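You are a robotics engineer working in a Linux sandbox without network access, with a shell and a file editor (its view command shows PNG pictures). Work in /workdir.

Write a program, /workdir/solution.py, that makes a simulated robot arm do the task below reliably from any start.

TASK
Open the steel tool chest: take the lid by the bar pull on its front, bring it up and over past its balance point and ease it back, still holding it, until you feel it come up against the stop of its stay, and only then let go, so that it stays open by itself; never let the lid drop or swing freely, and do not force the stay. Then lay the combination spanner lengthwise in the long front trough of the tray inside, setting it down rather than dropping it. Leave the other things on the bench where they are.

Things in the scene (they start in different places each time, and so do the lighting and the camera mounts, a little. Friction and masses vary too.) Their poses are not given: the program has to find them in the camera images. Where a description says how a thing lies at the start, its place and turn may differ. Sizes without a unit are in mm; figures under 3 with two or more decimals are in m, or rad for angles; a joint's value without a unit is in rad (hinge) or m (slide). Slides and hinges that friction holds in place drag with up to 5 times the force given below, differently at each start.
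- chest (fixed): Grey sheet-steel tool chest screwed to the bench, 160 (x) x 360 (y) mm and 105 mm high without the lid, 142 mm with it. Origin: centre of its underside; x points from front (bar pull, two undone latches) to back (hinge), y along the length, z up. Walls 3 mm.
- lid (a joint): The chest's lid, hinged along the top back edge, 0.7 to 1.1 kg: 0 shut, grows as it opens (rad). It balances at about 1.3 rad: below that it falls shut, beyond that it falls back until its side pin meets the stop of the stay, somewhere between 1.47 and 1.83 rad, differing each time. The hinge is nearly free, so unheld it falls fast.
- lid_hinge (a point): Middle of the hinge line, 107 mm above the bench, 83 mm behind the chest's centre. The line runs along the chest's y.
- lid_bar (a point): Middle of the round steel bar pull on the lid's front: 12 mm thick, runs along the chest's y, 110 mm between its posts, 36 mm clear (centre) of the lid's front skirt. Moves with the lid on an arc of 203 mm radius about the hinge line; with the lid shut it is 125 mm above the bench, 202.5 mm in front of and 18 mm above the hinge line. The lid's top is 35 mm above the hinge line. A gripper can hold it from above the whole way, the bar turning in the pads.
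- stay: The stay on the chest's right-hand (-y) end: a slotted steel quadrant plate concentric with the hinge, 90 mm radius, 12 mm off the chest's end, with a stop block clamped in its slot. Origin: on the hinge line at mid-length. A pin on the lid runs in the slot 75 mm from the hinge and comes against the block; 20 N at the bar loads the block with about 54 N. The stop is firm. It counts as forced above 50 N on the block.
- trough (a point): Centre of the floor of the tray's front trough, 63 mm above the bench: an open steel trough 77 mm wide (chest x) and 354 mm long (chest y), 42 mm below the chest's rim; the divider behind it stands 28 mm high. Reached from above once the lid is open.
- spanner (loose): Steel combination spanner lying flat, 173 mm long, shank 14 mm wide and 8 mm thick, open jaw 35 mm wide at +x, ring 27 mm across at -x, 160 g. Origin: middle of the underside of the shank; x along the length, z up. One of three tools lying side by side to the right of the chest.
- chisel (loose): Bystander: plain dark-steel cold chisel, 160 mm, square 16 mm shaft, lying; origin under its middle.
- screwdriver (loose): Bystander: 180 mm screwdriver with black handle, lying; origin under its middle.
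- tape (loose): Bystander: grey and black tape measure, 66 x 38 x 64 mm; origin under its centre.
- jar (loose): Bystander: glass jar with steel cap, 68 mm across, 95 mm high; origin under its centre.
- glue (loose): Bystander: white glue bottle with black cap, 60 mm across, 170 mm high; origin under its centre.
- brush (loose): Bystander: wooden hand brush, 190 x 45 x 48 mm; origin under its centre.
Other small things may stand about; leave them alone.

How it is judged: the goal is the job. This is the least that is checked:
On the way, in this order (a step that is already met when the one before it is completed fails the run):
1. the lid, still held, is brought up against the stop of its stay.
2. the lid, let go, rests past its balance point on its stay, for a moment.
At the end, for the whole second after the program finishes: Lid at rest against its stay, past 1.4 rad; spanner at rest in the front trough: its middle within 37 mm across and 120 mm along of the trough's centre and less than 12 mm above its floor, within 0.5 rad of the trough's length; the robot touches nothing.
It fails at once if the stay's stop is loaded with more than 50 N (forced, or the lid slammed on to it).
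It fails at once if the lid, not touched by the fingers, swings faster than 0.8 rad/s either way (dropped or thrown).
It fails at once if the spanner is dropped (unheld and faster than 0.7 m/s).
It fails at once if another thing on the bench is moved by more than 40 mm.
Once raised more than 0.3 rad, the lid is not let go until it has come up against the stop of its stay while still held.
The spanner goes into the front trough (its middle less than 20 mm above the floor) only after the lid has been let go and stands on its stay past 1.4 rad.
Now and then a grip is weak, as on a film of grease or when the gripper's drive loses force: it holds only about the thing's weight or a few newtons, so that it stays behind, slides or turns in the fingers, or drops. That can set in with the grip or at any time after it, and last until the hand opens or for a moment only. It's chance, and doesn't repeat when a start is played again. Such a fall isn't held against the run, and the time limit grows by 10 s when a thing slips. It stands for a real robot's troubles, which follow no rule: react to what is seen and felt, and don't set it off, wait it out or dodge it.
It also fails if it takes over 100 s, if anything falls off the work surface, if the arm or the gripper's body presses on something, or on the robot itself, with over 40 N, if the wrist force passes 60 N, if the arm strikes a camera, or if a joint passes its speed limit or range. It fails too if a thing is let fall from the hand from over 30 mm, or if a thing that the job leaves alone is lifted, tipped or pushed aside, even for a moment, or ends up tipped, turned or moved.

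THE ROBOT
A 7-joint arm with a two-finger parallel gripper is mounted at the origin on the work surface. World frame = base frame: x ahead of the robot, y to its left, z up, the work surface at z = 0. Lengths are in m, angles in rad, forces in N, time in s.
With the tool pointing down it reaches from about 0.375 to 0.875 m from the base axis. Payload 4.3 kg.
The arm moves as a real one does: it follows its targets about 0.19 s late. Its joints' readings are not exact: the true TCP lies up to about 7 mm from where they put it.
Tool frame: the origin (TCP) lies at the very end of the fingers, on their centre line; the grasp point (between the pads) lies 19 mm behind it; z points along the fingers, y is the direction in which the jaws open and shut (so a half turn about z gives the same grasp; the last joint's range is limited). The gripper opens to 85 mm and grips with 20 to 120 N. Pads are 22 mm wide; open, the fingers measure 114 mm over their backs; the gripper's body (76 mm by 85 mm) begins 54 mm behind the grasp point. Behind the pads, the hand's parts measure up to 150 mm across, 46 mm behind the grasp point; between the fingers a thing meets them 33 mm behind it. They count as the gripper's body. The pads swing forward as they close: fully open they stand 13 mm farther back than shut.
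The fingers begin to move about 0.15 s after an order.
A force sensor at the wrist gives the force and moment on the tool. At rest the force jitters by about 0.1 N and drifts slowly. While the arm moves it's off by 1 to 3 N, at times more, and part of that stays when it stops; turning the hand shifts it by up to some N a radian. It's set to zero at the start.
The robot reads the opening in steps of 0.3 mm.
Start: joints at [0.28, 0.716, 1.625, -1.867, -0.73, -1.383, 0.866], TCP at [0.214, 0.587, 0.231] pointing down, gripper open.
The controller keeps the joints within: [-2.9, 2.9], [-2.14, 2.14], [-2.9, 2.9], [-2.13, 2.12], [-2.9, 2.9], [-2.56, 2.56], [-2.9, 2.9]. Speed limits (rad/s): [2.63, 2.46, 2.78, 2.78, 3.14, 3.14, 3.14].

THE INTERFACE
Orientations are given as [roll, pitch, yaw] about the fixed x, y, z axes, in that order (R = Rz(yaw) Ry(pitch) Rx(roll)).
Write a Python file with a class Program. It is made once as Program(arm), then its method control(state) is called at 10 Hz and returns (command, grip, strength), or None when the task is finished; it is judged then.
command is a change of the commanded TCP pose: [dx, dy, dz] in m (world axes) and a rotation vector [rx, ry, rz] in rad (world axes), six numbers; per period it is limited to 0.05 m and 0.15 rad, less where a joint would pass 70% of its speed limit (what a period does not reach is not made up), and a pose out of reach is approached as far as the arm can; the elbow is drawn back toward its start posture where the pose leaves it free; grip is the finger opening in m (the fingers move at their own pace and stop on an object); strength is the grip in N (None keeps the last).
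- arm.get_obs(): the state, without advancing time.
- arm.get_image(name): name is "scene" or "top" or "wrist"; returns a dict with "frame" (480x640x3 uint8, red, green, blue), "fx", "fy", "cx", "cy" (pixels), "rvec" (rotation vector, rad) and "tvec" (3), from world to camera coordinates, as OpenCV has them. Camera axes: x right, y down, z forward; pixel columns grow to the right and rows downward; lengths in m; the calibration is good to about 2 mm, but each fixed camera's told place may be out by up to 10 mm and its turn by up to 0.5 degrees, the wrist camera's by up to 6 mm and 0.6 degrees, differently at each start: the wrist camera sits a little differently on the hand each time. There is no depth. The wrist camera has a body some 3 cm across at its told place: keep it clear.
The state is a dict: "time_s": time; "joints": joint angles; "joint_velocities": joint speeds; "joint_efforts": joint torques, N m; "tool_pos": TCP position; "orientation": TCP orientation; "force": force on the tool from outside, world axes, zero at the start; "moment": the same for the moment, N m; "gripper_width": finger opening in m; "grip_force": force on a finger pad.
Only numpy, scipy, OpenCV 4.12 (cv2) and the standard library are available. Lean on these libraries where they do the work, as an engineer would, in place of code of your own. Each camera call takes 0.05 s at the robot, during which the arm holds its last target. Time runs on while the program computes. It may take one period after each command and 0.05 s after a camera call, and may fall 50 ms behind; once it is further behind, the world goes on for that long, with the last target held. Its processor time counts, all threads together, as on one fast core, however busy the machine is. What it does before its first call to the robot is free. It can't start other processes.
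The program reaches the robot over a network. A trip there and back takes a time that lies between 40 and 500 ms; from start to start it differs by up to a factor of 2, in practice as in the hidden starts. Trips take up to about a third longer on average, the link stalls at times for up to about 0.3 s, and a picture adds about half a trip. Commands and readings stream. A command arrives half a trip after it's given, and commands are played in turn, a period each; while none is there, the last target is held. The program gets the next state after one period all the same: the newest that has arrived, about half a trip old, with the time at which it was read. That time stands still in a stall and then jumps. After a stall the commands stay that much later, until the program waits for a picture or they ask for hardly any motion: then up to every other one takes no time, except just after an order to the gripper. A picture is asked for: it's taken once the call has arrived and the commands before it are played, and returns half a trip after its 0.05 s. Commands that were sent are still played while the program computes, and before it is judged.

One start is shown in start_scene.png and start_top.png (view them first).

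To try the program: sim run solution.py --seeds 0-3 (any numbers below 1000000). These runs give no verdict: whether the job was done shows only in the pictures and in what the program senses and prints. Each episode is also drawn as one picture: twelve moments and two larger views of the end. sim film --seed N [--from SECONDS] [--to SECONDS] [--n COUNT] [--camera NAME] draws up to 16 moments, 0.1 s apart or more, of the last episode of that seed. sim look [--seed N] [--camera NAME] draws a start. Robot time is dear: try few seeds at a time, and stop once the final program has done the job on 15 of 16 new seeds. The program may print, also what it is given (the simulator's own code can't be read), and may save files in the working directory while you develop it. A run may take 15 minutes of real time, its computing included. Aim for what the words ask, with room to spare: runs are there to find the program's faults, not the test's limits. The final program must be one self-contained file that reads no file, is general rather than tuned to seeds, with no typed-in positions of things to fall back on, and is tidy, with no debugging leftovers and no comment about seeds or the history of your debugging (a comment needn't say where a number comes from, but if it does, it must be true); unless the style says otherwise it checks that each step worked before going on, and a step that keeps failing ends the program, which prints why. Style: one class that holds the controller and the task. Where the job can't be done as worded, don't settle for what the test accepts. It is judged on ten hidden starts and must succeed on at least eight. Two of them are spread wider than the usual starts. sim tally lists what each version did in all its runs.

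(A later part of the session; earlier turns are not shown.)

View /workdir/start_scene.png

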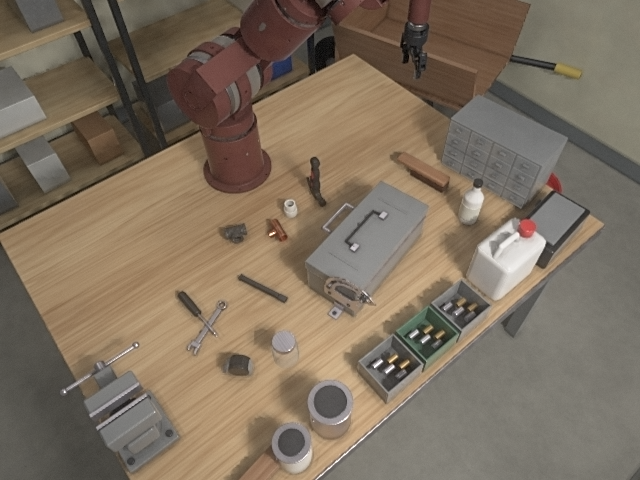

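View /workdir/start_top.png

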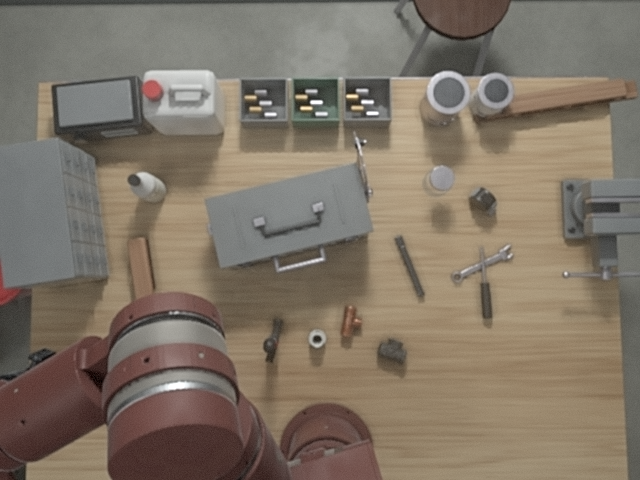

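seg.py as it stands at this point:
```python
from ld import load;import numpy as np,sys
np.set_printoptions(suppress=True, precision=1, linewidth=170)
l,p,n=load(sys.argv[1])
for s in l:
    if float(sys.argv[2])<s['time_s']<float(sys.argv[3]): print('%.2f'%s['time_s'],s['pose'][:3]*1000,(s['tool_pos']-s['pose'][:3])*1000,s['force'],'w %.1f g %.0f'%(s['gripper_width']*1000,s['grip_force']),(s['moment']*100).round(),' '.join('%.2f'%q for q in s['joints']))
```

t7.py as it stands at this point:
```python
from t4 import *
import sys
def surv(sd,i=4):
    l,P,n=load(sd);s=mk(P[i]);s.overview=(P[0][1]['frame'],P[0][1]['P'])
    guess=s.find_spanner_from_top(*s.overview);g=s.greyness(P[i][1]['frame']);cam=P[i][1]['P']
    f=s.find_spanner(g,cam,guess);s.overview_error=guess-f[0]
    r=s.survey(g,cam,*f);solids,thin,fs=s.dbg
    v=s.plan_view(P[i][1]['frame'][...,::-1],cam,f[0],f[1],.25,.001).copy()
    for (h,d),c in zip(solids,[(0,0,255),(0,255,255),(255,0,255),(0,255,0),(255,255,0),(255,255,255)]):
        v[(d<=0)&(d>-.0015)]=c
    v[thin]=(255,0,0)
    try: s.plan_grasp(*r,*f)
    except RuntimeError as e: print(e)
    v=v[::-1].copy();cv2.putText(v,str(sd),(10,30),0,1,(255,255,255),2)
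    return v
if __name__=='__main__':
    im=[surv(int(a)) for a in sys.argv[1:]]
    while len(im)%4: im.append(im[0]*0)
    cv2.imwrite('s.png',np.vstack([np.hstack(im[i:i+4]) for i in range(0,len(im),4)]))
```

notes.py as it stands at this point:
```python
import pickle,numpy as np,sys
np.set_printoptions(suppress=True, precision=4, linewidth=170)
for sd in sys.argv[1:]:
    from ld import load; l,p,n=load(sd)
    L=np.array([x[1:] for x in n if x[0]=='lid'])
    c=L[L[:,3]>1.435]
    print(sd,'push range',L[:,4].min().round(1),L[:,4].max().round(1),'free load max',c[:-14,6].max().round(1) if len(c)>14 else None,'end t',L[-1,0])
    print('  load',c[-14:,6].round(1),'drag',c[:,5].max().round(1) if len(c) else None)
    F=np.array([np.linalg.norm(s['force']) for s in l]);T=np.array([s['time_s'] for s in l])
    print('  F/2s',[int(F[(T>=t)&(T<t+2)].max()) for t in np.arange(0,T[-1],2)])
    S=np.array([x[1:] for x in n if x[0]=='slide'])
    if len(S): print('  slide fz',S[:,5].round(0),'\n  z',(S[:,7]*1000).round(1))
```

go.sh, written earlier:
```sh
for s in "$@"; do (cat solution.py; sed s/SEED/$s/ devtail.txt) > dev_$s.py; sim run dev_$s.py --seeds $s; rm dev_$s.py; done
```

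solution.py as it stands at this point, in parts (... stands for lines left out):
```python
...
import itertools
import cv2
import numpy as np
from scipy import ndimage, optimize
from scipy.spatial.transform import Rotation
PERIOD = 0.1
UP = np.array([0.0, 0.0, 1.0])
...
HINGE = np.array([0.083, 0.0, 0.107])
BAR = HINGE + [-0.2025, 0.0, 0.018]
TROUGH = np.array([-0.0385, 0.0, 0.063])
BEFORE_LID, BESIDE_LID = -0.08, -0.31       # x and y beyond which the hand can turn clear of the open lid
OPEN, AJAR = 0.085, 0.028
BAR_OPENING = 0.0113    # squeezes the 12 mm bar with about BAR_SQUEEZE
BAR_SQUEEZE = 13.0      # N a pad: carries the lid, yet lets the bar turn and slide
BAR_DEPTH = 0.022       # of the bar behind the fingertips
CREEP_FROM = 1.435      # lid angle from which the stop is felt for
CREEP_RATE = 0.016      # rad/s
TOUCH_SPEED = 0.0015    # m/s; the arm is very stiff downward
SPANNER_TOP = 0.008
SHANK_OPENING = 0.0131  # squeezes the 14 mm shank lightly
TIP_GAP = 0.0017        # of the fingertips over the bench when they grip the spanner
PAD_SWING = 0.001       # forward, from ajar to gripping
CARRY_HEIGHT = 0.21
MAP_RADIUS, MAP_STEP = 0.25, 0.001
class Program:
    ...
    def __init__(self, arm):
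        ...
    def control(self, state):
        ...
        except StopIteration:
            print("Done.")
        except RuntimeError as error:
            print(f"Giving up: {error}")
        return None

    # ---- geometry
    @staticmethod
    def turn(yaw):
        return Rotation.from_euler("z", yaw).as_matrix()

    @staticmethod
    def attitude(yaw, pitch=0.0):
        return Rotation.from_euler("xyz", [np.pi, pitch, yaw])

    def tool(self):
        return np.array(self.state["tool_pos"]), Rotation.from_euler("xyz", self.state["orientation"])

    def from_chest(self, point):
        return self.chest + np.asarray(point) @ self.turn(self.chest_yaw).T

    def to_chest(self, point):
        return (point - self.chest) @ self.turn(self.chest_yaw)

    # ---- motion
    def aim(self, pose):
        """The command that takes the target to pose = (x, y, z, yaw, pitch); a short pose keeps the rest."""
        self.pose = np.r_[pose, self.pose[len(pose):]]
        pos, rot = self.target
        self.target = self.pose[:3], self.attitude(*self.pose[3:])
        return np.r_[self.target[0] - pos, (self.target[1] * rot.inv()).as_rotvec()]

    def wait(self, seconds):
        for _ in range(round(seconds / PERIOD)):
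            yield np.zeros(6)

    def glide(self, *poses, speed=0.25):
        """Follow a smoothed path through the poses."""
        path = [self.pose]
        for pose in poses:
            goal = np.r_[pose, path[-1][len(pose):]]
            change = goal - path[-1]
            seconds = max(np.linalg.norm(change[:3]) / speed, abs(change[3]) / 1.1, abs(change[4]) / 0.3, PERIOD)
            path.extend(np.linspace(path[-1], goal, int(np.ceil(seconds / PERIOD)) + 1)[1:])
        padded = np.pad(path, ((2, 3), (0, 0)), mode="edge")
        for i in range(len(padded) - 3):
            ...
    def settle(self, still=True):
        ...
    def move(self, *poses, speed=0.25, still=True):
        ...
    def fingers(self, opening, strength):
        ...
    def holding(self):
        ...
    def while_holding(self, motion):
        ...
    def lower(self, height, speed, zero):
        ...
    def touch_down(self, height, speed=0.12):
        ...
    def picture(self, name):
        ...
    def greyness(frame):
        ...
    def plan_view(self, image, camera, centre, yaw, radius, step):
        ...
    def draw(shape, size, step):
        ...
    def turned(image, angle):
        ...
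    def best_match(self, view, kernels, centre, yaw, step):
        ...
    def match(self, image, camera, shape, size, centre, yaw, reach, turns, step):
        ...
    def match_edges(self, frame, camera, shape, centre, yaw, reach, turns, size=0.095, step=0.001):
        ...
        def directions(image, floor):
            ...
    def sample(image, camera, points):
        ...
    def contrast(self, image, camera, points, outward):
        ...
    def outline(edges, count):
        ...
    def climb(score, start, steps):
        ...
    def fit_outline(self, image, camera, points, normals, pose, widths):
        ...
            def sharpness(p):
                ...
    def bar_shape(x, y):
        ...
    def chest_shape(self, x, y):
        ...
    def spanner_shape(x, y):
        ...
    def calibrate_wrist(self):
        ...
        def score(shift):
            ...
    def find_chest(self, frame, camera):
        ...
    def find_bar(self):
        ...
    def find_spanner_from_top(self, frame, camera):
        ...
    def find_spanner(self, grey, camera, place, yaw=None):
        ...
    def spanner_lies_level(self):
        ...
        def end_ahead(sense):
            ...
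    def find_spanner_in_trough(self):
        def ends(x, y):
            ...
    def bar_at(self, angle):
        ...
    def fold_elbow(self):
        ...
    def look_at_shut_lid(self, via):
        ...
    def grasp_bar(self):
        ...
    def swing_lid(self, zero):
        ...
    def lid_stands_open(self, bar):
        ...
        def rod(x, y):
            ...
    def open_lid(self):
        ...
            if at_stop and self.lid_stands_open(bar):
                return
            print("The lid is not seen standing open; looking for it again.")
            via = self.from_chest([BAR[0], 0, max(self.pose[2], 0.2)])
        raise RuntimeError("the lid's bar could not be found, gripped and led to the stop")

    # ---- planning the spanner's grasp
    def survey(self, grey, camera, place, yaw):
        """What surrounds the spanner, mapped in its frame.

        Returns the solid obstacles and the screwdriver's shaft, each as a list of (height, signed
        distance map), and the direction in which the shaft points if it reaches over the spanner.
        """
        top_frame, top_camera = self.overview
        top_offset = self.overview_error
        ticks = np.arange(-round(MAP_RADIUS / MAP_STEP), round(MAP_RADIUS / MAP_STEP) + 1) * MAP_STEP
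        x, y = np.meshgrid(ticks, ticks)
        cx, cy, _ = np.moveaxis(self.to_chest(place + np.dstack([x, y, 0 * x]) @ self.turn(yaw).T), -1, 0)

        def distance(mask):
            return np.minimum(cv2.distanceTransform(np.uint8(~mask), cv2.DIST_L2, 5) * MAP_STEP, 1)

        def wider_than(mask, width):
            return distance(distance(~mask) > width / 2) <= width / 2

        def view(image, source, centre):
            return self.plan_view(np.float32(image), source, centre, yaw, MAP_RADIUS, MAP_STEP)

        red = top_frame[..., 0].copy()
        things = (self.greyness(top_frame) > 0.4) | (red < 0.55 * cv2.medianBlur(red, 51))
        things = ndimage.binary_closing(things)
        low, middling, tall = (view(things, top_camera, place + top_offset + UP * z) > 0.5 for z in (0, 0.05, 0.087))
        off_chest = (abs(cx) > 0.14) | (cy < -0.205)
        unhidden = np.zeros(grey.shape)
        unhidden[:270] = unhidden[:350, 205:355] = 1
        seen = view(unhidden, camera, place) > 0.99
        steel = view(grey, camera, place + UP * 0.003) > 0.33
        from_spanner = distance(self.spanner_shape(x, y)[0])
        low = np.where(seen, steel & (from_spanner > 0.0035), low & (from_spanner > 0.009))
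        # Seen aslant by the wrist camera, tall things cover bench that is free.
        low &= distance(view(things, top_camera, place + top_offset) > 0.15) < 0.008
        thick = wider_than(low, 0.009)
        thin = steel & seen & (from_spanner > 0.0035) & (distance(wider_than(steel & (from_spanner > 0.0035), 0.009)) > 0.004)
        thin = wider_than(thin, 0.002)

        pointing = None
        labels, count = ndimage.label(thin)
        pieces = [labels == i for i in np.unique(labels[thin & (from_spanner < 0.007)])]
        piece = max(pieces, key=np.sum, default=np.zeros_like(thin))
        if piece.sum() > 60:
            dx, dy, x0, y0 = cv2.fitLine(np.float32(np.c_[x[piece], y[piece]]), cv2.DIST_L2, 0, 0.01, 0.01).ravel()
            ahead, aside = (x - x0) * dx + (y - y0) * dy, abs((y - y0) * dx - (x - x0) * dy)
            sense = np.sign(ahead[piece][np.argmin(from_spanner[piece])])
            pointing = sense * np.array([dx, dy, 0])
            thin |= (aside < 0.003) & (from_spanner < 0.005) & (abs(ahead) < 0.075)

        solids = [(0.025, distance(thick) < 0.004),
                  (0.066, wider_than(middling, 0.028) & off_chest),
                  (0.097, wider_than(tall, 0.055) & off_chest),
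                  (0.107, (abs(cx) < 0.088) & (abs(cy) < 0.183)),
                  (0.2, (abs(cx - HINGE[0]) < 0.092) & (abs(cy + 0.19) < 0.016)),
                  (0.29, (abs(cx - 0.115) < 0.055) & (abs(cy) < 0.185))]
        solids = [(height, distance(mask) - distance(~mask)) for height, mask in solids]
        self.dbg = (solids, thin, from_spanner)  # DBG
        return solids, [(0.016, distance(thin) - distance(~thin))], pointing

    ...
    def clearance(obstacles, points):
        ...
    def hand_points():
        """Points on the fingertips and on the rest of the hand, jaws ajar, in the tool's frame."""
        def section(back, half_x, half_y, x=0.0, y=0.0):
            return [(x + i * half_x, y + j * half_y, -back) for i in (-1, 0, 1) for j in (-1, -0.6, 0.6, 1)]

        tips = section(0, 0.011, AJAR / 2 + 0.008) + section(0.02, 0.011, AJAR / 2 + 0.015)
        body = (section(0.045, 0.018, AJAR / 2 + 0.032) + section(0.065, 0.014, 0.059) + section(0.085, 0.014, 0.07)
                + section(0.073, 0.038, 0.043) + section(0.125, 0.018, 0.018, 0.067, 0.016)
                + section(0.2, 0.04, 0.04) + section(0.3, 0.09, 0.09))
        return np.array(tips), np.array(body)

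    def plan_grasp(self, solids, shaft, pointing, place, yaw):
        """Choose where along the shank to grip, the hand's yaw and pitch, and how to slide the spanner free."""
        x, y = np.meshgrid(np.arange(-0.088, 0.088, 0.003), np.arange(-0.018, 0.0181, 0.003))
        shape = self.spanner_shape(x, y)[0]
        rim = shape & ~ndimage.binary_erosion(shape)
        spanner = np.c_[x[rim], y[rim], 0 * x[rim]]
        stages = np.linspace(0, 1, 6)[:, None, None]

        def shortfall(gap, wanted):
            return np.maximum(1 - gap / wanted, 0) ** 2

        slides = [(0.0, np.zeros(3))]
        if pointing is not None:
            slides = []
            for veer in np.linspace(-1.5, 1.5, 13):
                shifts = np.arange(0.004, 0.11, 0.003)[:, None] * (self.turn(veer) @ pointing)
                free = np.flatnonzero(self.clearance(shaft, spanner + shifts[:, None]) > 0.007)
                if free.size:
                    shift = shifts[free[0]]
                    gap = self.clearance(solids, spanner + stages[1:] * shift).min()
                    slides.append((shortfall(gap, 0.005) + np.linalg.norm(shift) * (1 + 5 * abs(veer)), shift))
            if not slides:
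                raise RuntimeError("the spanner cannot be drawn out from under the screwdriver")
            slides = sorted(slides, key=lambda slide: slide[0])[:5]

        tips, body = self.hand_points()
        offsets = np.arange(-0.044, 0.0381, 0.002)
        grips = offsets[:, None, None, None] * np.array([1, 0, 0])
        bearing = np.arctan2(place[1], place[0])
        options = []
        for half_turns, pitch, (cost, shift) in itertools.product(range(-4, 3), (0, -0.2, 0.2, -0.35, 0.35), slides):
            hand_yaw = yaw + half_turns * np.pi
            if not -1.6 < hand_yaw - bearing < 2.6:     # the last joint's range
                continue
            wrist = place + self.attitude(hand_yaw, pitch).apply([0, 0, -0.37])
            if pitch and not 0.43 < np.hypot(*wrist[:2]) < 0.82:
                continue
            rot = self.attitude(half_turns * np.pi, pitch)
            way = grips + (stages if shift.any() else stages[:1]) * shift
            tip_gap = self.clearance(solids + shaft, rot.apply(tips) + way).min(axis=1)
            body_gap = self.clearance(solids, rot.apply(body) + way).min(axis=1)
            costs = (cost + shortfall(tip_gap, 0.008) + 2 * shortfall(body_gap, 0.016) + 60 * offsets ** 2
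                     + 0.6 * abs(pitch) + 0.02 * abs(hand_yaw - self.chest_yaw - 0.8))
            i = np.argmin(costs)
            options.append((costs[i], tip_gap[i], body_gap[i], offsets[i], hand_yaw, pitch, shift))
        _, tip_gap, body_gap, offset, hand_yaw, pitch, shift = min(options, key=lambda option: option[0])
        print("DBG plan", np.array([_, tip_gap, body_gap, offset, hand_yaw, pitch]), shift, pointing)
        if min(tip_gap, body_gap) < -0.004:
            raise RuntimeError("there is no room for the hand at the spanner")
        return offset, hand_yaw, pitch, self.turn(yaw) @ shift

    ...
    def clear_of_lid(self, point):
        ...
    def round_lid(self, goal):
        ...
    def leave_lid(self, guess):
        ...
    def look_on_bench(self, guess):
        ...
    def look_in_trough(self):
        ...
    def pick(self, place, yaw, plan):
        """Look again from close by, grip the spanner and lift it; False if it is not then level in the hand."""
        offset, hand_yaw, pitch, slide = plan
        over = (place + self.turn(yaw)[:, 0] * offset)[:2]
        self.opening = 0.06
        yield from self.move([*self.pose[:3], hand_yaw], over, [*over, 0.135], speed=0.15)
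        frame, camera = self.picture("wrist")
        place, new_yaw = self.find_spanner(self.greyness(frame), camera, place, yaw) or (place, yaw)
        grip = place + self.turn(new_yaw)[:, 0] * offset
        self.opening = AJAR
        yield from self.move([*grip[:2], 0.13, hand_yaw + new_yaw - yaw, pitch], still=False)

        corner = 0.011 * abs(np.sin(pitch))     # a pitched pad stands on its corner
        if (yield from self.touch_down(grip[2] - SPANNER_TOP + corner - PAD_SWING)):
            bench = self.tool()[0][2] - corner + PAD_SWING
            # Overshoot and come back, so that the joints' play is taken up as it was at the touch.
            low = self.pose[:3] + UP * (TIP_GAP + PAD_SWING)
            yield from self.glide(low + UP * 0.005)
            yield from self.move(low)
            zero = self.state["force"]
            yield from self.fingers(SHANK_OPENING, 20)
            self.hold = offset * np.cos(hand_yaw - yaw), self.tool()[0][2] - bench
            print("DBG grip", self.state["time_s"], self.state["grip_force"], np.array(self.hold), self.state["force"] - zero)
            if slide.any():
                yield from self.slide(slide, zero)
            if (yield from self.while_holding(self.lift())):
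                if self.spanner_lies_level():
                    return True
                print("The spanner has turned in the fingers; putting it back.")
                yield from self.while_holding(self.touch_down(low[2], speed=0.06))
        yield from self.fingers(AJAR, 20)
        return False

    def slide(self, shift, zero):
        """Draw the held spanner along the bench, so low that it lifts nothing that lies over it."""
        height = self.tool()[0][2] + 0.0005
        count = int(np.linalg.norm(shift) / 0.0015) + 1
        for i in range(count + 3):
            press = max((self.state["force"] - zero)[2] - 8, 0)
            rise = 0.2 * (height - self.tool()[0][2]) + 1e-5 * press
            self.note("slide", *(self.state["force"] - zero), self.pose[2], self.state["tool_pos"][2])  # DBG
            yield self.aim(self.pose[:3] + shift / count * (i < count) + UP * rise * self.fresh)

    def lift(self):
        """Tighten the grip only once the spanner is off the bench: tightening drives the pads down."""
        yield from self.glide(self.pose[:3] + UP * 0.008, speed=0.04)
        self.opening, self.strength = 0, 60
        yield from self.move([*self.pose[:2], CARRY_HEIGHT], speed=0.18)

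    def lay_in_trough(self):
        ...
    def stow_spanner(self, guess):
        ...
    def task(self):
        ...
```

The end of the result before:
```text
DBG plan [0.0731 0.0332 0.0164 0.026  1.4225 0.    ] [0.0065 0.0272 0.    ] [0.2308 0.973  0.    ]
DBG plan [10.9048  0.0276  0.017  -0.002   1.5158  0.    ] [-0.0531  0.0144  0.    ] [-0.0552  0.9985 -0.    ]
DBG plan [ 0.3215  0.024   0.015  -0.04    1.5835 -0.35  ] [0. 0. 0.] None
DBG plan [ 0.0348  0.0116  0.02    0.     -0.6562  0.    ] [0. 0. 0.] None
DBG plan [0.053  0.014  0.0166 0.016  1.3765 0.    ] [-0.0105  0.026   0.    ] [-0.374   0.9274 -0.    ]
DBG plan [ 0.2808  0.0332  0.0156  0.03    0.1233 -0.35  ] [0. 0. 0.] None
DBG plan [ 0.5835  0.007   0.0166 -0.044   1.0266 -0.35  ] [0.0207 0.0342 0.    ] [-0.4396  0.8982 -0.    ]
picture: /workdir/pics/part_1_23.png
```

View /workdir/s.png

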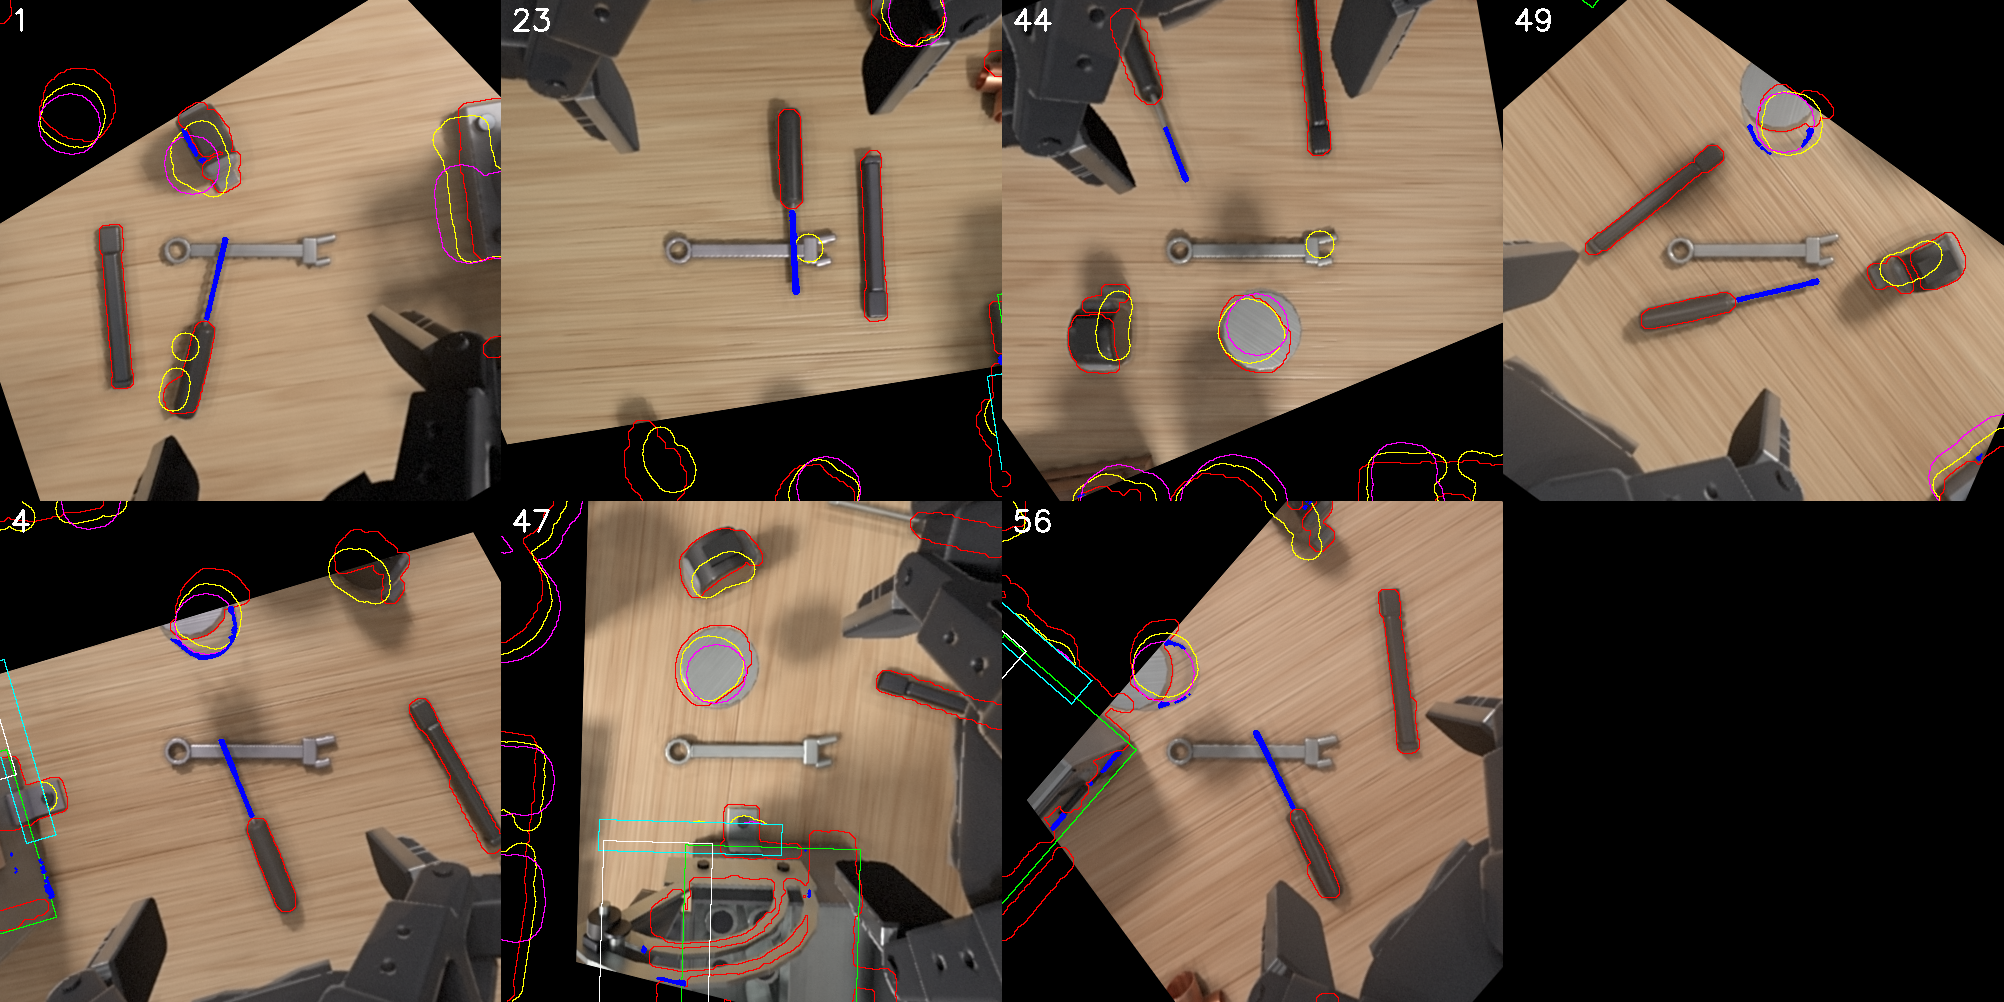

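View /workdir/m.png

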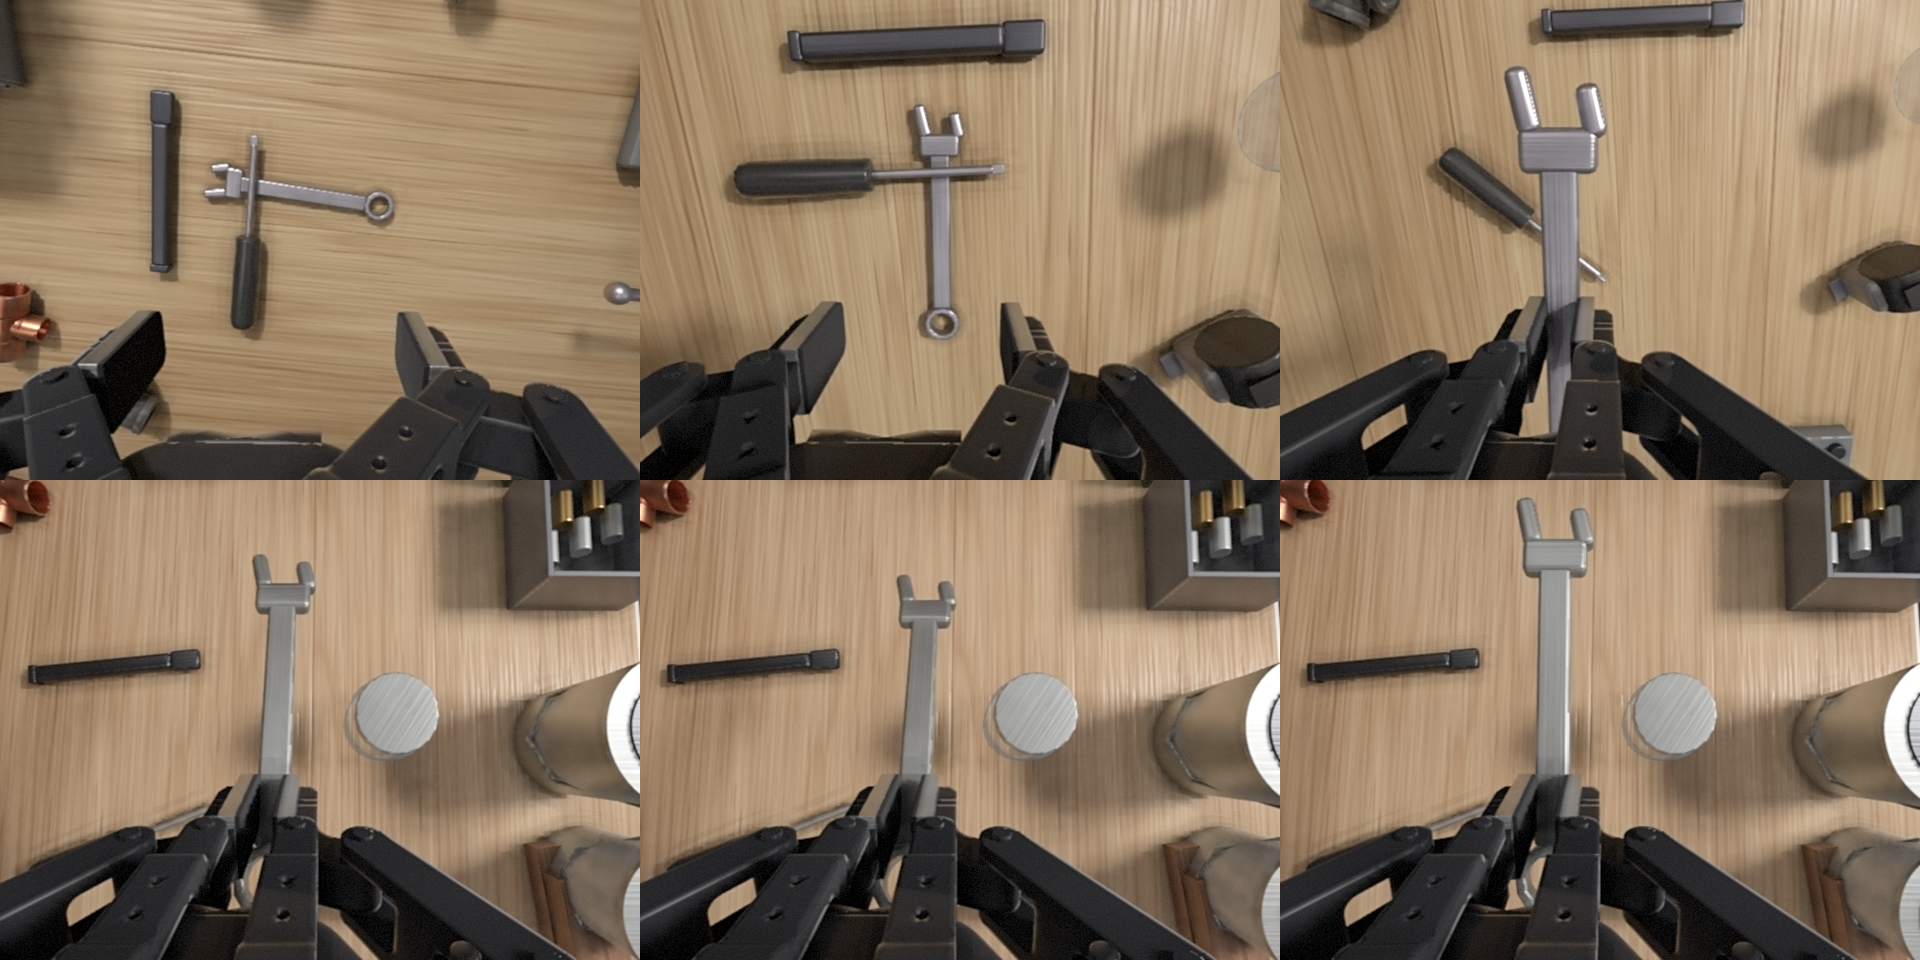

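```bash
cd /workdir; python3 seg.py 44 47.2 50.2 | cut -c1-95; python3 seg.py 44 102.5 104.4 | cut -c1-95; python3 seg.py 44 37.2 42 | awk 'NR%3==0'| cut -c1-60
```

```text
47.25 [ 622.2 -331.2    5.9] [ 0.3 -0.1  0.9] [-2.1 -4.5 25. ] w 13.3 g 14 [62. 36. 20.] -1.26 
47.35 [ 622.2 -331.2    5.9] [ 0.3 -0.1  0.9] [-2.3 -4.1 24.5] w 13.3 g 14 [69. 38. 18.] -1.26 
47.45 [ 622.2 -331.2    5.9] [ 0.3 -0.1  0.9] [-2.3 -4.  24.6] w 13.3 g 14 [67. 38. 17.] -1.26 
47.56 [ 622.2 -331.2    5.9] [ 0.3 -0.1  0.9] [-2.3 -4.  24.6] w 13.3 g 14 [66. 38. 18.] -1.26 
47.65 [ 622.2 -331.2    6.9] [ 0.3 -0.1 -0.1] [-2.2 -4.  24.6] w 13.3 g 14 [66. 38. 16.] -1.26 
47.75 [ 622.2 -331.2    8.9] [ 0.3 -0.1 -2.1] [-2.3 -4.  24.5] w 13.3 g 14 [67. 36. 17.] -1.26 
47.85 [ 622.2 -331.2   10.9] [ 0.3 -0.1 -4.1] [-2.3 -4.1 24.4] w 13.3 g 14 [67. 40. 17.] -1.26 
47.94 [ 622.2 -331.2   12.9] [ 0.3 -0.1 -6.1] [-2.3 -4.  24.5] w 13.3 g 14 [66. 38. 17.] -1.26 
48.05 [ 622.2 -331.2   13.9] [ 0.4 -0.  -7. ] [-2.4 -2.9 15.6] w 13.3 g 14 [32. 38. 17.] -1.26 
48.16 [ 622.2 -331.2   18.3] [  0.4  -0.  -10.9] [-0.5 -0.5 -0.8] w 13.3 g 13 [-28.  -0.   0.] 
48.23 [ 622.2 -331.2   27.2] [  0.1   0.1 -18.7] [-0.8 -0.5 -1.1] w 13.3 g 13 [-38.  -0.   0.] 
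48.35 [ 622.2 -331.2   40.6] [  0.4   1.  -28.4] [-0.4 -0.3 -1.4] w 13.3 g 13 [-46.  -1.   3.] 
48.38 [ 622.2 -331.2   58.4] [  0.5   1.2 -44.8] [-0.2 -0.1 -1.5] w 10.9 g 62 [-39.  -1.   0.] 
48.56 [ 622.2 -331.2   76.3] [  0.1   1.  -49.6] [-0.7 -0.6 -1.3] w 10.9 g 55 [-29.   1.   2.] 
48.65 [ 622.2 -331.2   94.1] [  0.1   0.6 -58.2] [-0.8 -1.1 -1.4] w 9.9 g 59 [-37.   0.   2.] -
48.75 [ 622.2 -331.2  111.9] [ -0.3   0.  -64.8] [-0.3 -0.7 -2. ] w 9.6 g 59 [-46.   2.   1.] -
48.85 [ 622.2 -331.2  129.8] [ -0.6  -0.1 -67.8] [-0.5  0.1 -1.9] w 9.6 g 59 [-44.  -0.   3.] -
48.93 [ 622.2 -331.2  147.6] [ -0.   -0.3 -71. ] [-0.6 -1.7 -1.7] w 9.6 g 59 [-42.  -0.   2.] -
49.05 [ 622.2 -331.2  165.4] [  0.5  -0.8 -67.5] [-0.2 -0.9 -0.7] w 9.6 g 59 [-43.   2.   2.] -
49.15 [ 622.2 -331.2  183.3] [  0.4  -0.8 -67.6] [ 0.2 -0.5 -0.5] w 9.6 g 59 [-42.  -1.   2.] -
49.25 [ 622.2 -331.2  196.6] [  0.2  -0.8 -63.7] [-0.4 -0.4 -1.2] w 9.6 g 59 [-42.   0.   1.] -
49.36 [ 622.2 -331.2  205.5] [  0.1  -0.7 -53.8] [-0.9 -0.9 -1.9] w 9.6 g 59 [-43.   0.   3.] -
49.45 [ 622.2 -331.2  210. ] [  0.2  -0.6 -42.1] [-0.2 -0.4 -1.7] w 9.6 g 59 [-41.  -0.   2.] -
49.56 [ 622.2 -331.2  210. ] [  0.6  -0.7 -24.7] [ 0.  -0.3 -0.3] w 9.6 g 59 [-40.   0.   1.] -
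49.65 [ 622.2 -331.2  210. ] [  0.8  -0.7 -13.3] [ 0.1 -0.6 -0.5] w 9.6 g 59 [-40.   2.   2.] -
49.75 [ 622.2 -331.2  210. ] [ 0.7 -0.7 -5.5] [ 0.  -0.8 -0.6] w 9.6 g 59 [-39.   0.   3.] -1.2
49.85 [ 622.2 -331.2  210. ] [ 0.4 -0.4 -2.3] [-0.4 -0.9 -0.8] w 9.6 g 59 [-41.   0.   2.] -1.2
49.96 [ 622.2 -331.2  210. ] [-0.1 -0.1 -1.7] [-0.3 -0.6 -1.3] w 9.6 g 59 [-42.  -0.   4.] -1.2
50.05 [ 622.2 -331.2  210. ] [-0.3  0.1 -1.4] [-0.4 -0.7 -1.3] w 9.6 g 59 [-42.  -1.   4.] -1.2
102.51 [ 623.9 -331.9    6.4] [-0.3  0.1 -0.2] [-1.5 -0.3  8.3] w 13.3 g 14 [33. 19.  9.] -1.25
102.61 [ 623.9 -331.9    6.4] [-0.3  0.1 -0.2] [-1.6 -0.3  8.3] w 13.3 g 14 [32. 19. 11.] -1.25
102.71 [ 623.9 -331.9    6.4] [-0.3  0.1 -0.2] [-1.6 -0.2  8.3] w 13.3 g 14 [34. 18. 11.] -1.25
102.80 [ 623.9 -331.9    7.4] [-0.3  0.1 -1.2] [-1.5 -0.3  8.3] w 13.3 g 14 [34. 18.  9.] -1.25
102.90 [ 623.9 -331.9    9.4] [-0.3  0.1 -3.2] [-1.5 -0.2  8.3] w 13.3 g 14 [32. 18. 13.] -1.25
102.99 [ 623.9 -331.9   11.4] [-0.3  0.1 -5.2] [-1.6 -0.3  8.4] w 13.3 g 14 [34. 19. 11.] -1.25
103.11 [ 623.9 -331.9   13.4] [-0.3  0.1 -7.2] [-1.6 -0.2  8.2] w 13.3 g 14 [31. 20. 10.] -1.25
103.20 [ 623.9 -331.9   14.4] [-0.3  0.1 -8.2] [-1.5  0.8  6. ] w 13.3 g 14 [39. 18.  9.] -1.25
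103.31 [ 623.9 -331.9   18.8] [ -0.1  -0.3 -11.9] [-0.6 -0.6 -1.2] w 13.3 g 13 [-33.   2.   2.]
103.41 [ 623.9 -331.9   27.7] [  0.   -0.3 -18.8] [-0.4 -0.6 -1.8] w 13.3 g 13 [-43.  -1.  -1.]
103.49 [ 623.9 -331.9   41.1] [ -0.2   0.2 -29.3] [-0.3 -0.3 -1.7] w 13.3 g 13 [-43.   3.   2.]
103.60 [ 623.9 -331.9   58.8] [  0.2   0.9 -41.2] [ 0.1 -0.8 -1.8] w 11.3 g 59 [-42.  -0.   1.]
103.69 [ 623.9 -331.9   76.6] [  0.1   1.3 -51.3] [-0.5 -1.2 -2.1] w 11.3 g 59 [-44.  -1.   3.]
103.80 [ 623.9 -331.9   94.4] [ -0.7   1.4 -56. ] [-0.7 -1.4 -2.4] w 11.3 g 59 [-43.   1.   2.]
103.91 [ 623.9 -331.9  112.2] [ -0.6   0.6 -55.9] [-0.6 -0.2 -2. ] w 11.3 g 59 [-42.   1.   4.]
104.00 [ 623.9 -331.9  130. ] [  0.1  -0.4 -56.9] [-0.8 -0.5 -1.7] w 11.3 g 59 [-42.  -1.   2.]
104.10 [ 623.9 -331.9  147.8] [  0.4  -0.8 -56.7] [-0.1 -1.2 -1.9] w 11.3 g 59 [-43.  -0.   3.]
104.19 [ 623.9 -331.9  165.5] [  0.2  -0.7 -58.7] [-0.6 -0.8 -1.1] w 11.3 g 59 [-43.  -1.   3.]
104.28 [ 623.9 -331.9  183.3] [ -0.   -0.4 -60.8] [-0.6 -0.5 -1. ] w 11.3 g 59 [-42.  -1.   2.]
37.75 [ 621.9 -331.9  134.4] [-0.8  0.8  0.1] [-0.4 -0.  -0.
38.06 [ 622.  -331.7  133.1] [1.8 1.  1.7] [-0.4 -0.3 -0.1] 
38.35 [ 622.  -331.5  131.9] [ 0.1 -0.6  0.5] [-0.4 -0.2  0.
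38.66 [ 622.1 -331.3  130.6] [-0.1 -0.6  1.1] [-0.7 -0.3  0.
38.95 [ 622.2 -331.2  130. ] [ 0.1 -0.5  0.5] [-0.7 -0.6  0.
39.25 [ 622.2 -331.2  130. ] [ 0.3 -0.3 -0. ] [-0.7 -0.6  0.
39.55 [ 622.2 -331.2   94. ] [-0.8 -0.5 35.2] [-0.5 -0.6  1.
39.85 [ 622.2 -331.2   58.1] [-0.7 -3.  39. ] [-0.7 -0.6  0.
40.15 [ 622.2 -331.2   41.1] [-0.  -0.  20.6] [-0.4 -0.7  0.
40.45 [ 622.2 -331.2   36. ] [ 0.  -0.1  7. ] [-0.6 -0.6  0.
40.75 [ 622.2 -331.2   35.3] [ 0.1 -0.4  1.7] [-0.5 -0.8  0.
41.04 [ 622.2 -331.2   16.1] [ 0.3 -0.3 18.2] [-0.7 -1.   0.
41.36 [ 622.2 -331.2   10.3] [-0.5  0.2  5.9] [-0.5 -0.9  0.
41.66 [ 622.2 -331.2    9.3] [ 0.1 -0.1  1.8] [-0.3 -0.6  0.
41.95 [ 622.2 -331.2    8.9] [-0.2 -0.2  0.4] [-0.5 -0.8  0.
```

```bash
cd /workdir; python3 - <<'E'
s=open('solution.py').read()
def rep(a,b):
    global s
    assert s.count(a)==1,(s.count(a),a); s=s.replace(a,b)
def between(a,b,new):
    global s
    i=s.index(a); j=s.index(b,i) if b else len(s); s=s[:i]+new+s[j:]
between("    def survey(","    @staticmethod\n    def clearance",'''    @staticmethod
    def distance(mask):
        return np.minimum(cv2.distanceTransform(np.uint8(~mask), cv2.DIST_L2, 5) * MAP_STEP, 1)

    def wider_than(self, mask, width, centred_in=True):
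        return self.distance((self.distance(~mask) > width / 2) & centred_in) <= width / 2

    def survey(self, grey, camera, place, yaw):
        """Map what surrounds the spanner, in the spanner's frame.

        Returns the solid and the thin obstacles, each a list of (height, signed distance map), and the
        direction in which the screwdriver points if its shaft reaches the spanner, else None.
        """
        def view(image, source, centre):
            return self.plan_view(np.float32(image), source, centre, yaw, MAP_RADIUS, MAP_STEP)

        ticks = np.linspace(-MAP_RADIUS, MAP_RADIUS, 2 * round(MAP_RADIUS / MAP_STEP) + 1)
        x, y = np.meshgrid(ticks, ticks)
        chest_x, chest_y, _ = np.moveaxis(self.to_chest(place + np.dstack([x, y, 0 * x]) @ self.turn(yaw).T), -1, 0)
        from_spanner = self.distance(self.spanner_shape(x, y)[0])

        # From the top camera: a thing as wide as the tape or the jar is taken to be as high as they are.
        frame, top = self.overview
        red = frame[..., 0].copy()
        things = ndimage.binary_closing((self.greyness(frame) > 0.4) | (red < 0.55 * cv2.medianBlur(red, 51)))
        flat, middling, tall = (view(things, top, place + self.overview_error + UP * z) > 0.5 for z in (0, 0.05, 0.087))
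        loose = ((abs(chest_x) > 0.14) | (chest_y < -0.225)) & (from_spanner > 0.014)

        # From the wrist camera, where the fingers don't hide the bench: the tools lying close by.
        unhidden = np.zeros(grey.shape)
        unhidden[:270] = unhidden[:360, 195:365] = 1
        seen = view(unhidden, camera, place) > 0.99
        steel = seen & (view(grey, camera, place + UP * 0.003) > 0.33) & (from_spanner > 0.0035)
        low = steel | flat & ~seen & (from_spanner > 0.009)
        thick = self.wider_than(low & (self.distance(flat) < 0.009), 0.009)
        thin = self.wider_than(steel & (self.distance(self.wider_than(steel, 0.009)) > 0.004), 0.002)
        pointing, shaft = self.find_screwdriver(x, y, low, thin, from_spanner)

        solids = [(0.025, self.distance(thick) < 0.004),
                  (0.066, self.wider_than(middling, 0.028, loose)),
                  (0.097, self.distance(self.wider_than(tall, 0.055, loose)) < 0.003),
                  (0.107, (abs(chest_x) < 0.088) & (abs(chest_y) < 0.183)),                 # the chest
                  (0.2, (abs(chest_x - HINGE[0]) < 0.092) & (abs(chest_y + 0.19) < 0.016)),  # the stay
                  (0.29, (abs(chest_x - 0.115) < 0.055) & (abs(chest_y) < 0.185))]          # the open lid
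        fields = [(height, self.distance(mask) - self.distance(~mask))
                  for height, mask in solids + [(0.016, thin | shaft)]]
        self.dbg = (fields[:-1], thin | shaft, from_spanner)  # DBG
        return fields[:-1], fields[-1:], pointing

    @staticmethod
    def find_screwdriver(x, y, low, thin, from_spanner):
        """If something long and thin reaches the spanner: where that screwdriver points, and its whole shaft."""
        labels, _ = ndimage.label(thin)
        nothing = np.zeros_like(thin)
        piece = max((labels == i for i in np.unique(labels[thin & (from_spanner < 0.007)])), key=np.sum, default=nothing)
        if piece.sum() < 60:
            return None, nothing
        dx, dy, x0, y0 = cv2.fitLine(np.float32(np.c_[x[piece], y[piece]]), cv2.DIST_L2, 0, 0.01, 0.01).ravel()
        ahead, aside = (x - x0) * dx + (y - y0) * dy, abs((y - y0) * dx - (x - x0) * dy)
        band = (aside < 0.016) & (from_spanner > 0.0035)
        along, across, covered = ahead[band], aside[band], low[band]

        def misfit(candidate):
            sense, tip = candidate
            half_width = np.interp(tip - sense * along, [0, 0.087, 0.089, 0.18], [0.003, 0.003, 0.008, 0.008], 0, 0)
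            return np.sum((across < half_width) != covered)

        sense, tip = min(itertools.product((1, -1), np.arange(0, 0.09, 0.002)), key=misfit)
        shaft = (aside < 0.003) & (abs(tip - 0.042 - sense * ahead) < 0.046)
        return sense * np.array([dx, dy, 0]), shaft

''')
between("        body = (section(0.045","        return np.array(tips)",'''        links = section(0.045, 0.018, AJAR / 2 + 0.032) + section(0.065, 0.014, 0.059) + section(0.085, 0.014, 0.07)
        housing = section(0.073, 0.038, 0.025) + section(0.073, 0.026, 0.043)
        camera = section(0.125, 0.018, 0.018, 0.067, 0.016)
        wrist = section(0.2, 0.04, 0.04) + section(0.3, 0.09, 0.09)
''')
rep("np.array(tips), np.array(body)","np.array(tips), np.array(links + housing + camera + wrist)")
between("    def plan_grasp(","        tips, body = self",'''    @staticmethod
    def shortfall(gap, wanted):
        return np.maximum(1 - gap / wanted, 0) ** 2

    def plan_slides(self, solids, thin, pointing):
        """The best few (cost, shift) that draw the spanner out from under the screwdriver's shaft."""
        if pointing is None:
            return [(0.0, np.zeros(3))]
        x, y = np.meshgrid(np.arange(-0.088, 0.088, 0.003), np.arange(-0.018, 0.0181, 0.003))
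        shape = self.spanner_shape(x, y)[0]
        spanner = np.c_[x[shape], y[shape], 0 * x[shape]]
        slides = []
        for veer in np.linspace(-1.5, 1.5, 13):
            shifts = np.arange(0.004, 0.13, 0.003)[:, None] * (self.turn(veer) @ pointing)
            way = spanner + shifts[:, None]
            free = np.flatnonzero(self.clearance(thin, way) > 0.007)
            if free.size:
                gap = self.clearance(solids, way[:free[0] + 1]).min()
                shift = shifts[free[0]]
                slides.append((self.shortfall(gap, 0.005) + np.linalg.norm(shift) * (1 + 5 * abs(veer)), shift))
        slides = sorted((slide for slide in slides if slide[0] < 5), key=lambda slide: slide[0])
        if not slides:
            raise RuntimeError("the spanner cannot be drawn out from under the screwdriver")
        return slides[:5]

    def plan_grasp(self, solids, thin, pointing, place, yaw):
        """Choose where along the shank to grip, the hand's yaw and pitch, and how to slide the spanner free."""
        slides = self.plan_slides(solids, thin, pointing)
        stages = np.linspace(0, 1, 6)[:, None, None]
''')
rep("solids + shaft, rot","solids + thin, rot")
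rep("(0, -0.2, 0.2, -0.35, 0.35)","(0, -0.12, 0.12, -0.25, 0.25)")
between("            costs = (cost + short","            i = np.argmin",'''            costs = (cost + self.shortfall(tip_gap, 0.008) + 2 * self.shortfall(body_gap, 0.012)
                     + 80 * offsets ** 2 + abs(pitch) + 0.02 * abs(hand_yaw - self.chest_yaw - 0.8))
''')
rep("UP * (TIP_GAP + PAD_SWING)","UP * (TIP_GAP + PAD_SWING - 0.25 * corner)")
rep("0, 60\n","0, 45\n")
rep('''        """Tighten the grip only once the spanner is off the bench: tightening drives the pads down."""
        yield from self.glide(self.pose[:3] + UP * 0.008, speed=0.04)
        self.opening, self.strength = 0, 45
''','''        """Grip firmly only once the spanner is just off the bench: until then it can give way in the pads."""
        self.opening = 0
        yield from self.glide(self.pose[:3] + UP * 0.005, speed=0.04)
        self.strength = 45
        yield from self.wait(0.3)
''')
between("        count = int(np.linalg.norm(shift) / 0.0015)","    def lift",'''        length = np.linalg.norm(shift)
        done = 0.0
        while done < length:
            step = 0.0006 if done < 0.007 else 0.002    # slowly while the joints take up their play
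            done += step
            press = max((self.state["force"] - zero)[2] - 4, 0)
            rise = 0.2 * (height - self.tool()[0][2]) + 1e-5 * press
            self.note("slide", *(self.state["force"] - zero), self.pose[2], self.state["tool_pos"][2])  # DBG
            yield self.aim(self.pose[:3] + shift * step / length + UP * rise * self.fresh)
        yield from self.wait(0.2)

''')
open('solution.py','w').write(s)
E
python3 t7.py 1 23 44 49 4 47 56 | grep -v -e top -e fit -e spanner
cat > run.sh <<'E'
bash go.sh "$@" | grep -v -e drawn -e '1 run' -e 'DBG top' -e 'DBG fit' -e printed; sim tally | tail -$(($#+1))
E
bash run.sh 23 44 55; python3 notes.py 23 44 55 | grep -v load
```

```text
DBG plan [0.0615 0.0256 0.013  0.018  1.4225 0.    ] [0.0072 0.0302 0.    ] [0.2308 0.973  0.    ]
DBG plan [0.0703 0.026  0.02   0.     1.5158 0.    ] [ 0.0032 -0.0579  0.    ] [ 0.0552 -0.9985  0.    ]
DBG plan [ 0.3383  0.0228  0.01   -0.044   1.5835 -0.12  ] [0. 0. 0.] None
DBG plan [ 0.0348  0.0116  0.02    0.     -0.6562  0.    ] [0. 0. 0.] None
DBG plan [0.0666 0.0152 0.012  0.018  1.3765 0.    ] [-0.0116  0.0287  0.    ] [-0.374   0.9274 -0.    ]
DBG plan [ 0.3691  0.035   0.0126  0.036   0.1233 -0.25  ] [0. 0. 0.] None
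DBG plan [ 0.6554  0.0064  0.0094 -0.042   1.0266 -0.12  ] [0.0223 0.0368 0.    ] [-0.4396  0.8982 -0.    ]
seed 23: ran (78.63 s, 0.74 s of it while the program computed)
  peaks (forces smoothed over 0.04 s; joint_speed as a share of its limit): {'wrist_N': 25.27, 'joint_speed': 0.48}
    DBG bar 10.4917 [0.6038 0.1047 0.0005] 0.10254695975059175 0.011628000000000001 [-2.3813  0.3107 14.273 ]
    Felt the stop at 1.71 rad.
    DBG stands 0.7831833362579346 [-0.0008 -0.0021  0.    ]
    DBG spanner 43.6333 [ 0.4775 -0.3289  0.008 ] 1.51588974175501 0.7789658904075623
    DBG plan [0.0703 0.0266 0.02   0.     1.5159 0.    ] [ 0.003  -0.0579  0.    ] [ 0.0511 -0.9987  0.    ]
    DBG spanner 47.0917 [ 0.4789 -0.3272  0.01  ] 1.5158515884110109 0.7917608618736267
    DBG touch 55.3417 [ 0.0023 -0.0011]
    DBG grip 57.6417 15.39500579237938 [0.     0.0012] [-1.4781  1.1262  8.2813]
    DBG level 0.5905699133872986
    DBG level 0.6740325093269348
    DBG touch 73.6167 [0.0647 0.0017]
    DBG trough [-0.0372 -0.0013  0.071 ] 1.5707963267948968 0.7197165489196777
    The spanner lies in the trough.
    Done.
seed 44: ran (64.63 s, 0.59 s of it while the program computed)
  peaks (forces smoothed over 0.04 s; joint_speed as a share of its limit): {'wrist_N': 26.42, 'joint_speed': 0.48}
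    DBG bar 10.9833 [0.579  0.1705 0.0004] 0.40595129811970876 0.011628000000000001 [-0.233  -1.9472  8.3422]
    Felt the stop at 1.54 rad.
    DBG stands 0.778250515460968 [-0.002 -0.003  0.   ]
    DBG spanner 33.5583 [ 0.6209 -0.2899  0.008 ] 1.5857029118347832 0.7669503092765808
    DBG plan [ 0.3731  0.021   0.012  -0.038   1.5833 -0.25  ] [0. 0. 0.] None
    DBG spanner 37.3083 [ 0.6213 -0.289   0.0101] 1.5832570628725566 0.7816348075866699
    DBG touch 45.6667 [ 0.0048 -0.0011]
    DBG grip 47.4667 15.594242513179779 [-0.038   0.0033] [-2.6557 -0.9369 22.604 ]
    DBG level 0.5629473328590393
    DBG level 0.6469340920448303
    DBG touch 58.825 [0.0667 0.0014]
    DBG trough [-0.0373 -0.0012  0.071 ] 1.5707963267948966 0.7313705682754517
    The spanner lies in the trough.
    Done.
seed 55: ran (73.8 s, 0.77 s of it while the program computed)
  peaks (forces smoothed over 0.04 s; joint_speed as a share of its limit): {'wrist_N': 33.26, 'joint_speed': 0.59}
    DBG bar 9.3583 [0.486  0.2512 0.0001] 0.14975201410678332 0.011628000000000001 [-1.7205  0.8536 23.8767]
    Felt the stop at 1.65 rad.
    DBG stands 0.6994637250900269 [-0.002  -0.0003  0.    ]
    DBG spanner 38.325 [ 0.5288 -0.3077  0.008 ] 1.6755160819145565 0.6905450820922852
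    DBG plan [0.0637 0.0422 0.0218 0.     1.6823 0.    ] [-0.0039 -0.0488  0.    ] [-0.08   -0.9968 -0.    ]
    DBG spanner 42.25 [ 0.5283 -0.3066  0.0098] 1.6823029859063703 0.7138940691947937
    DBG touch 49.7667 [ 0.0036 -0.0017]
    DBG grip 52.0667 15.314977169036865 [0.     0.0014] [-0.3014  2.6167  9.5863]
    DBG level 0.547287106513977
    DBG level 0.5907367467880249
    DBG touch 68.775 [0.0646 0.0008]
    DBG trough [-0.0372 -0.0025  0.071 ] 1.5707963267948968 0.723133385181427
    The spanner lies in the trough.
    Done.
version 16, dev_23.py: 1 runs, on seeds 23; peak wrist force 25 N, highest fall 0 mm, largest shift of a thing to be left alone 0 mm
version 17, dev_44.py: 1 runs, on seeds 44; peak wrist force 26 N, highest fall 0 mm, largest shift of a thing to be left alone 0 mm
version 18, dev_55.py: 1 runs, on seeds 55; peak wrist force 33 N, highest fall 0 mm, largest shift of a thing to be left alone 0 mm
The program as it stands hasn't run.
  F/2s [1, 1, 2, 2, 2, 24, 22, 23, 16, 16, 8, 11, 12, 9, 5, 4, 4, 4, 11, 2, 4, 5, 4, 1, 1, 1, 1, 17, 8, 14, 2, 3, 2, 2, 2, 2, 14, 2, 2]
  slide fz [ 8.  8.  8.  8.  8.  8. 14. 11.  4. -2. -2. -2. -2. -2. -2. -1. -2. -2. -2. -2. -2. -2. -2. -2. -2. -2. -1. -2. -2. -1. -2. -2. -2. -2. -2. -2. -2. -2.] 
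  z [3.4 3.4 3.4 3.4 3.4 3.4 3.4 3.4 3.5 3.5 3.7 4.  4.1 4.2 4.4 4.7 4.8 4.8 4.7 4.5 4.4 4.2 4.1 4.  3.9 3.8 3.8 3.8 3.8 3.8 3.8 3.8 3.9 3.9 3.9 3.9 4.  4. ]
  F/2s [1, 1, 1, 1, 1, 27, 20, 24, 19, 15, 13, 12, 8, 13, 2, 2, 1, 1, 1, 1, 1, 0, 11, 25, 25, 2, 2, 2, 2, 13, 1, 1]
  F/2s [1, 1, 1, 1, 44, 22, 13, 20, 19, 21, 28, 10, 20, 13, 10, 6, 12, 1, 3, 2, 1, 1, 0, 0, 16, 16, 9, 1, 2, 2, 2, 2, 2, 1, 17, 1]
  slide fz [10.  9. 10.  9. -1. -1. -2. -1. -1. -2. -2. -1. -1. -1. -2. -2. -1. -2. -2. -1. -2. -1. -2. -1. -1. -1. -1. -2. -1. -1. -2. -1. -2.] 
  z [4.3 4.3 4.3 4.3 4.4 4.5 4.5 4.6 4.7 4.8 4.9 5.  5.  5.  5.  5.1 5.1 5.2 5.  4.8 4.7 4.7 4.7 4.6 4.6 4.6 4.7 4.7 4.7 4.8 4.8 4.8 4.8]
```

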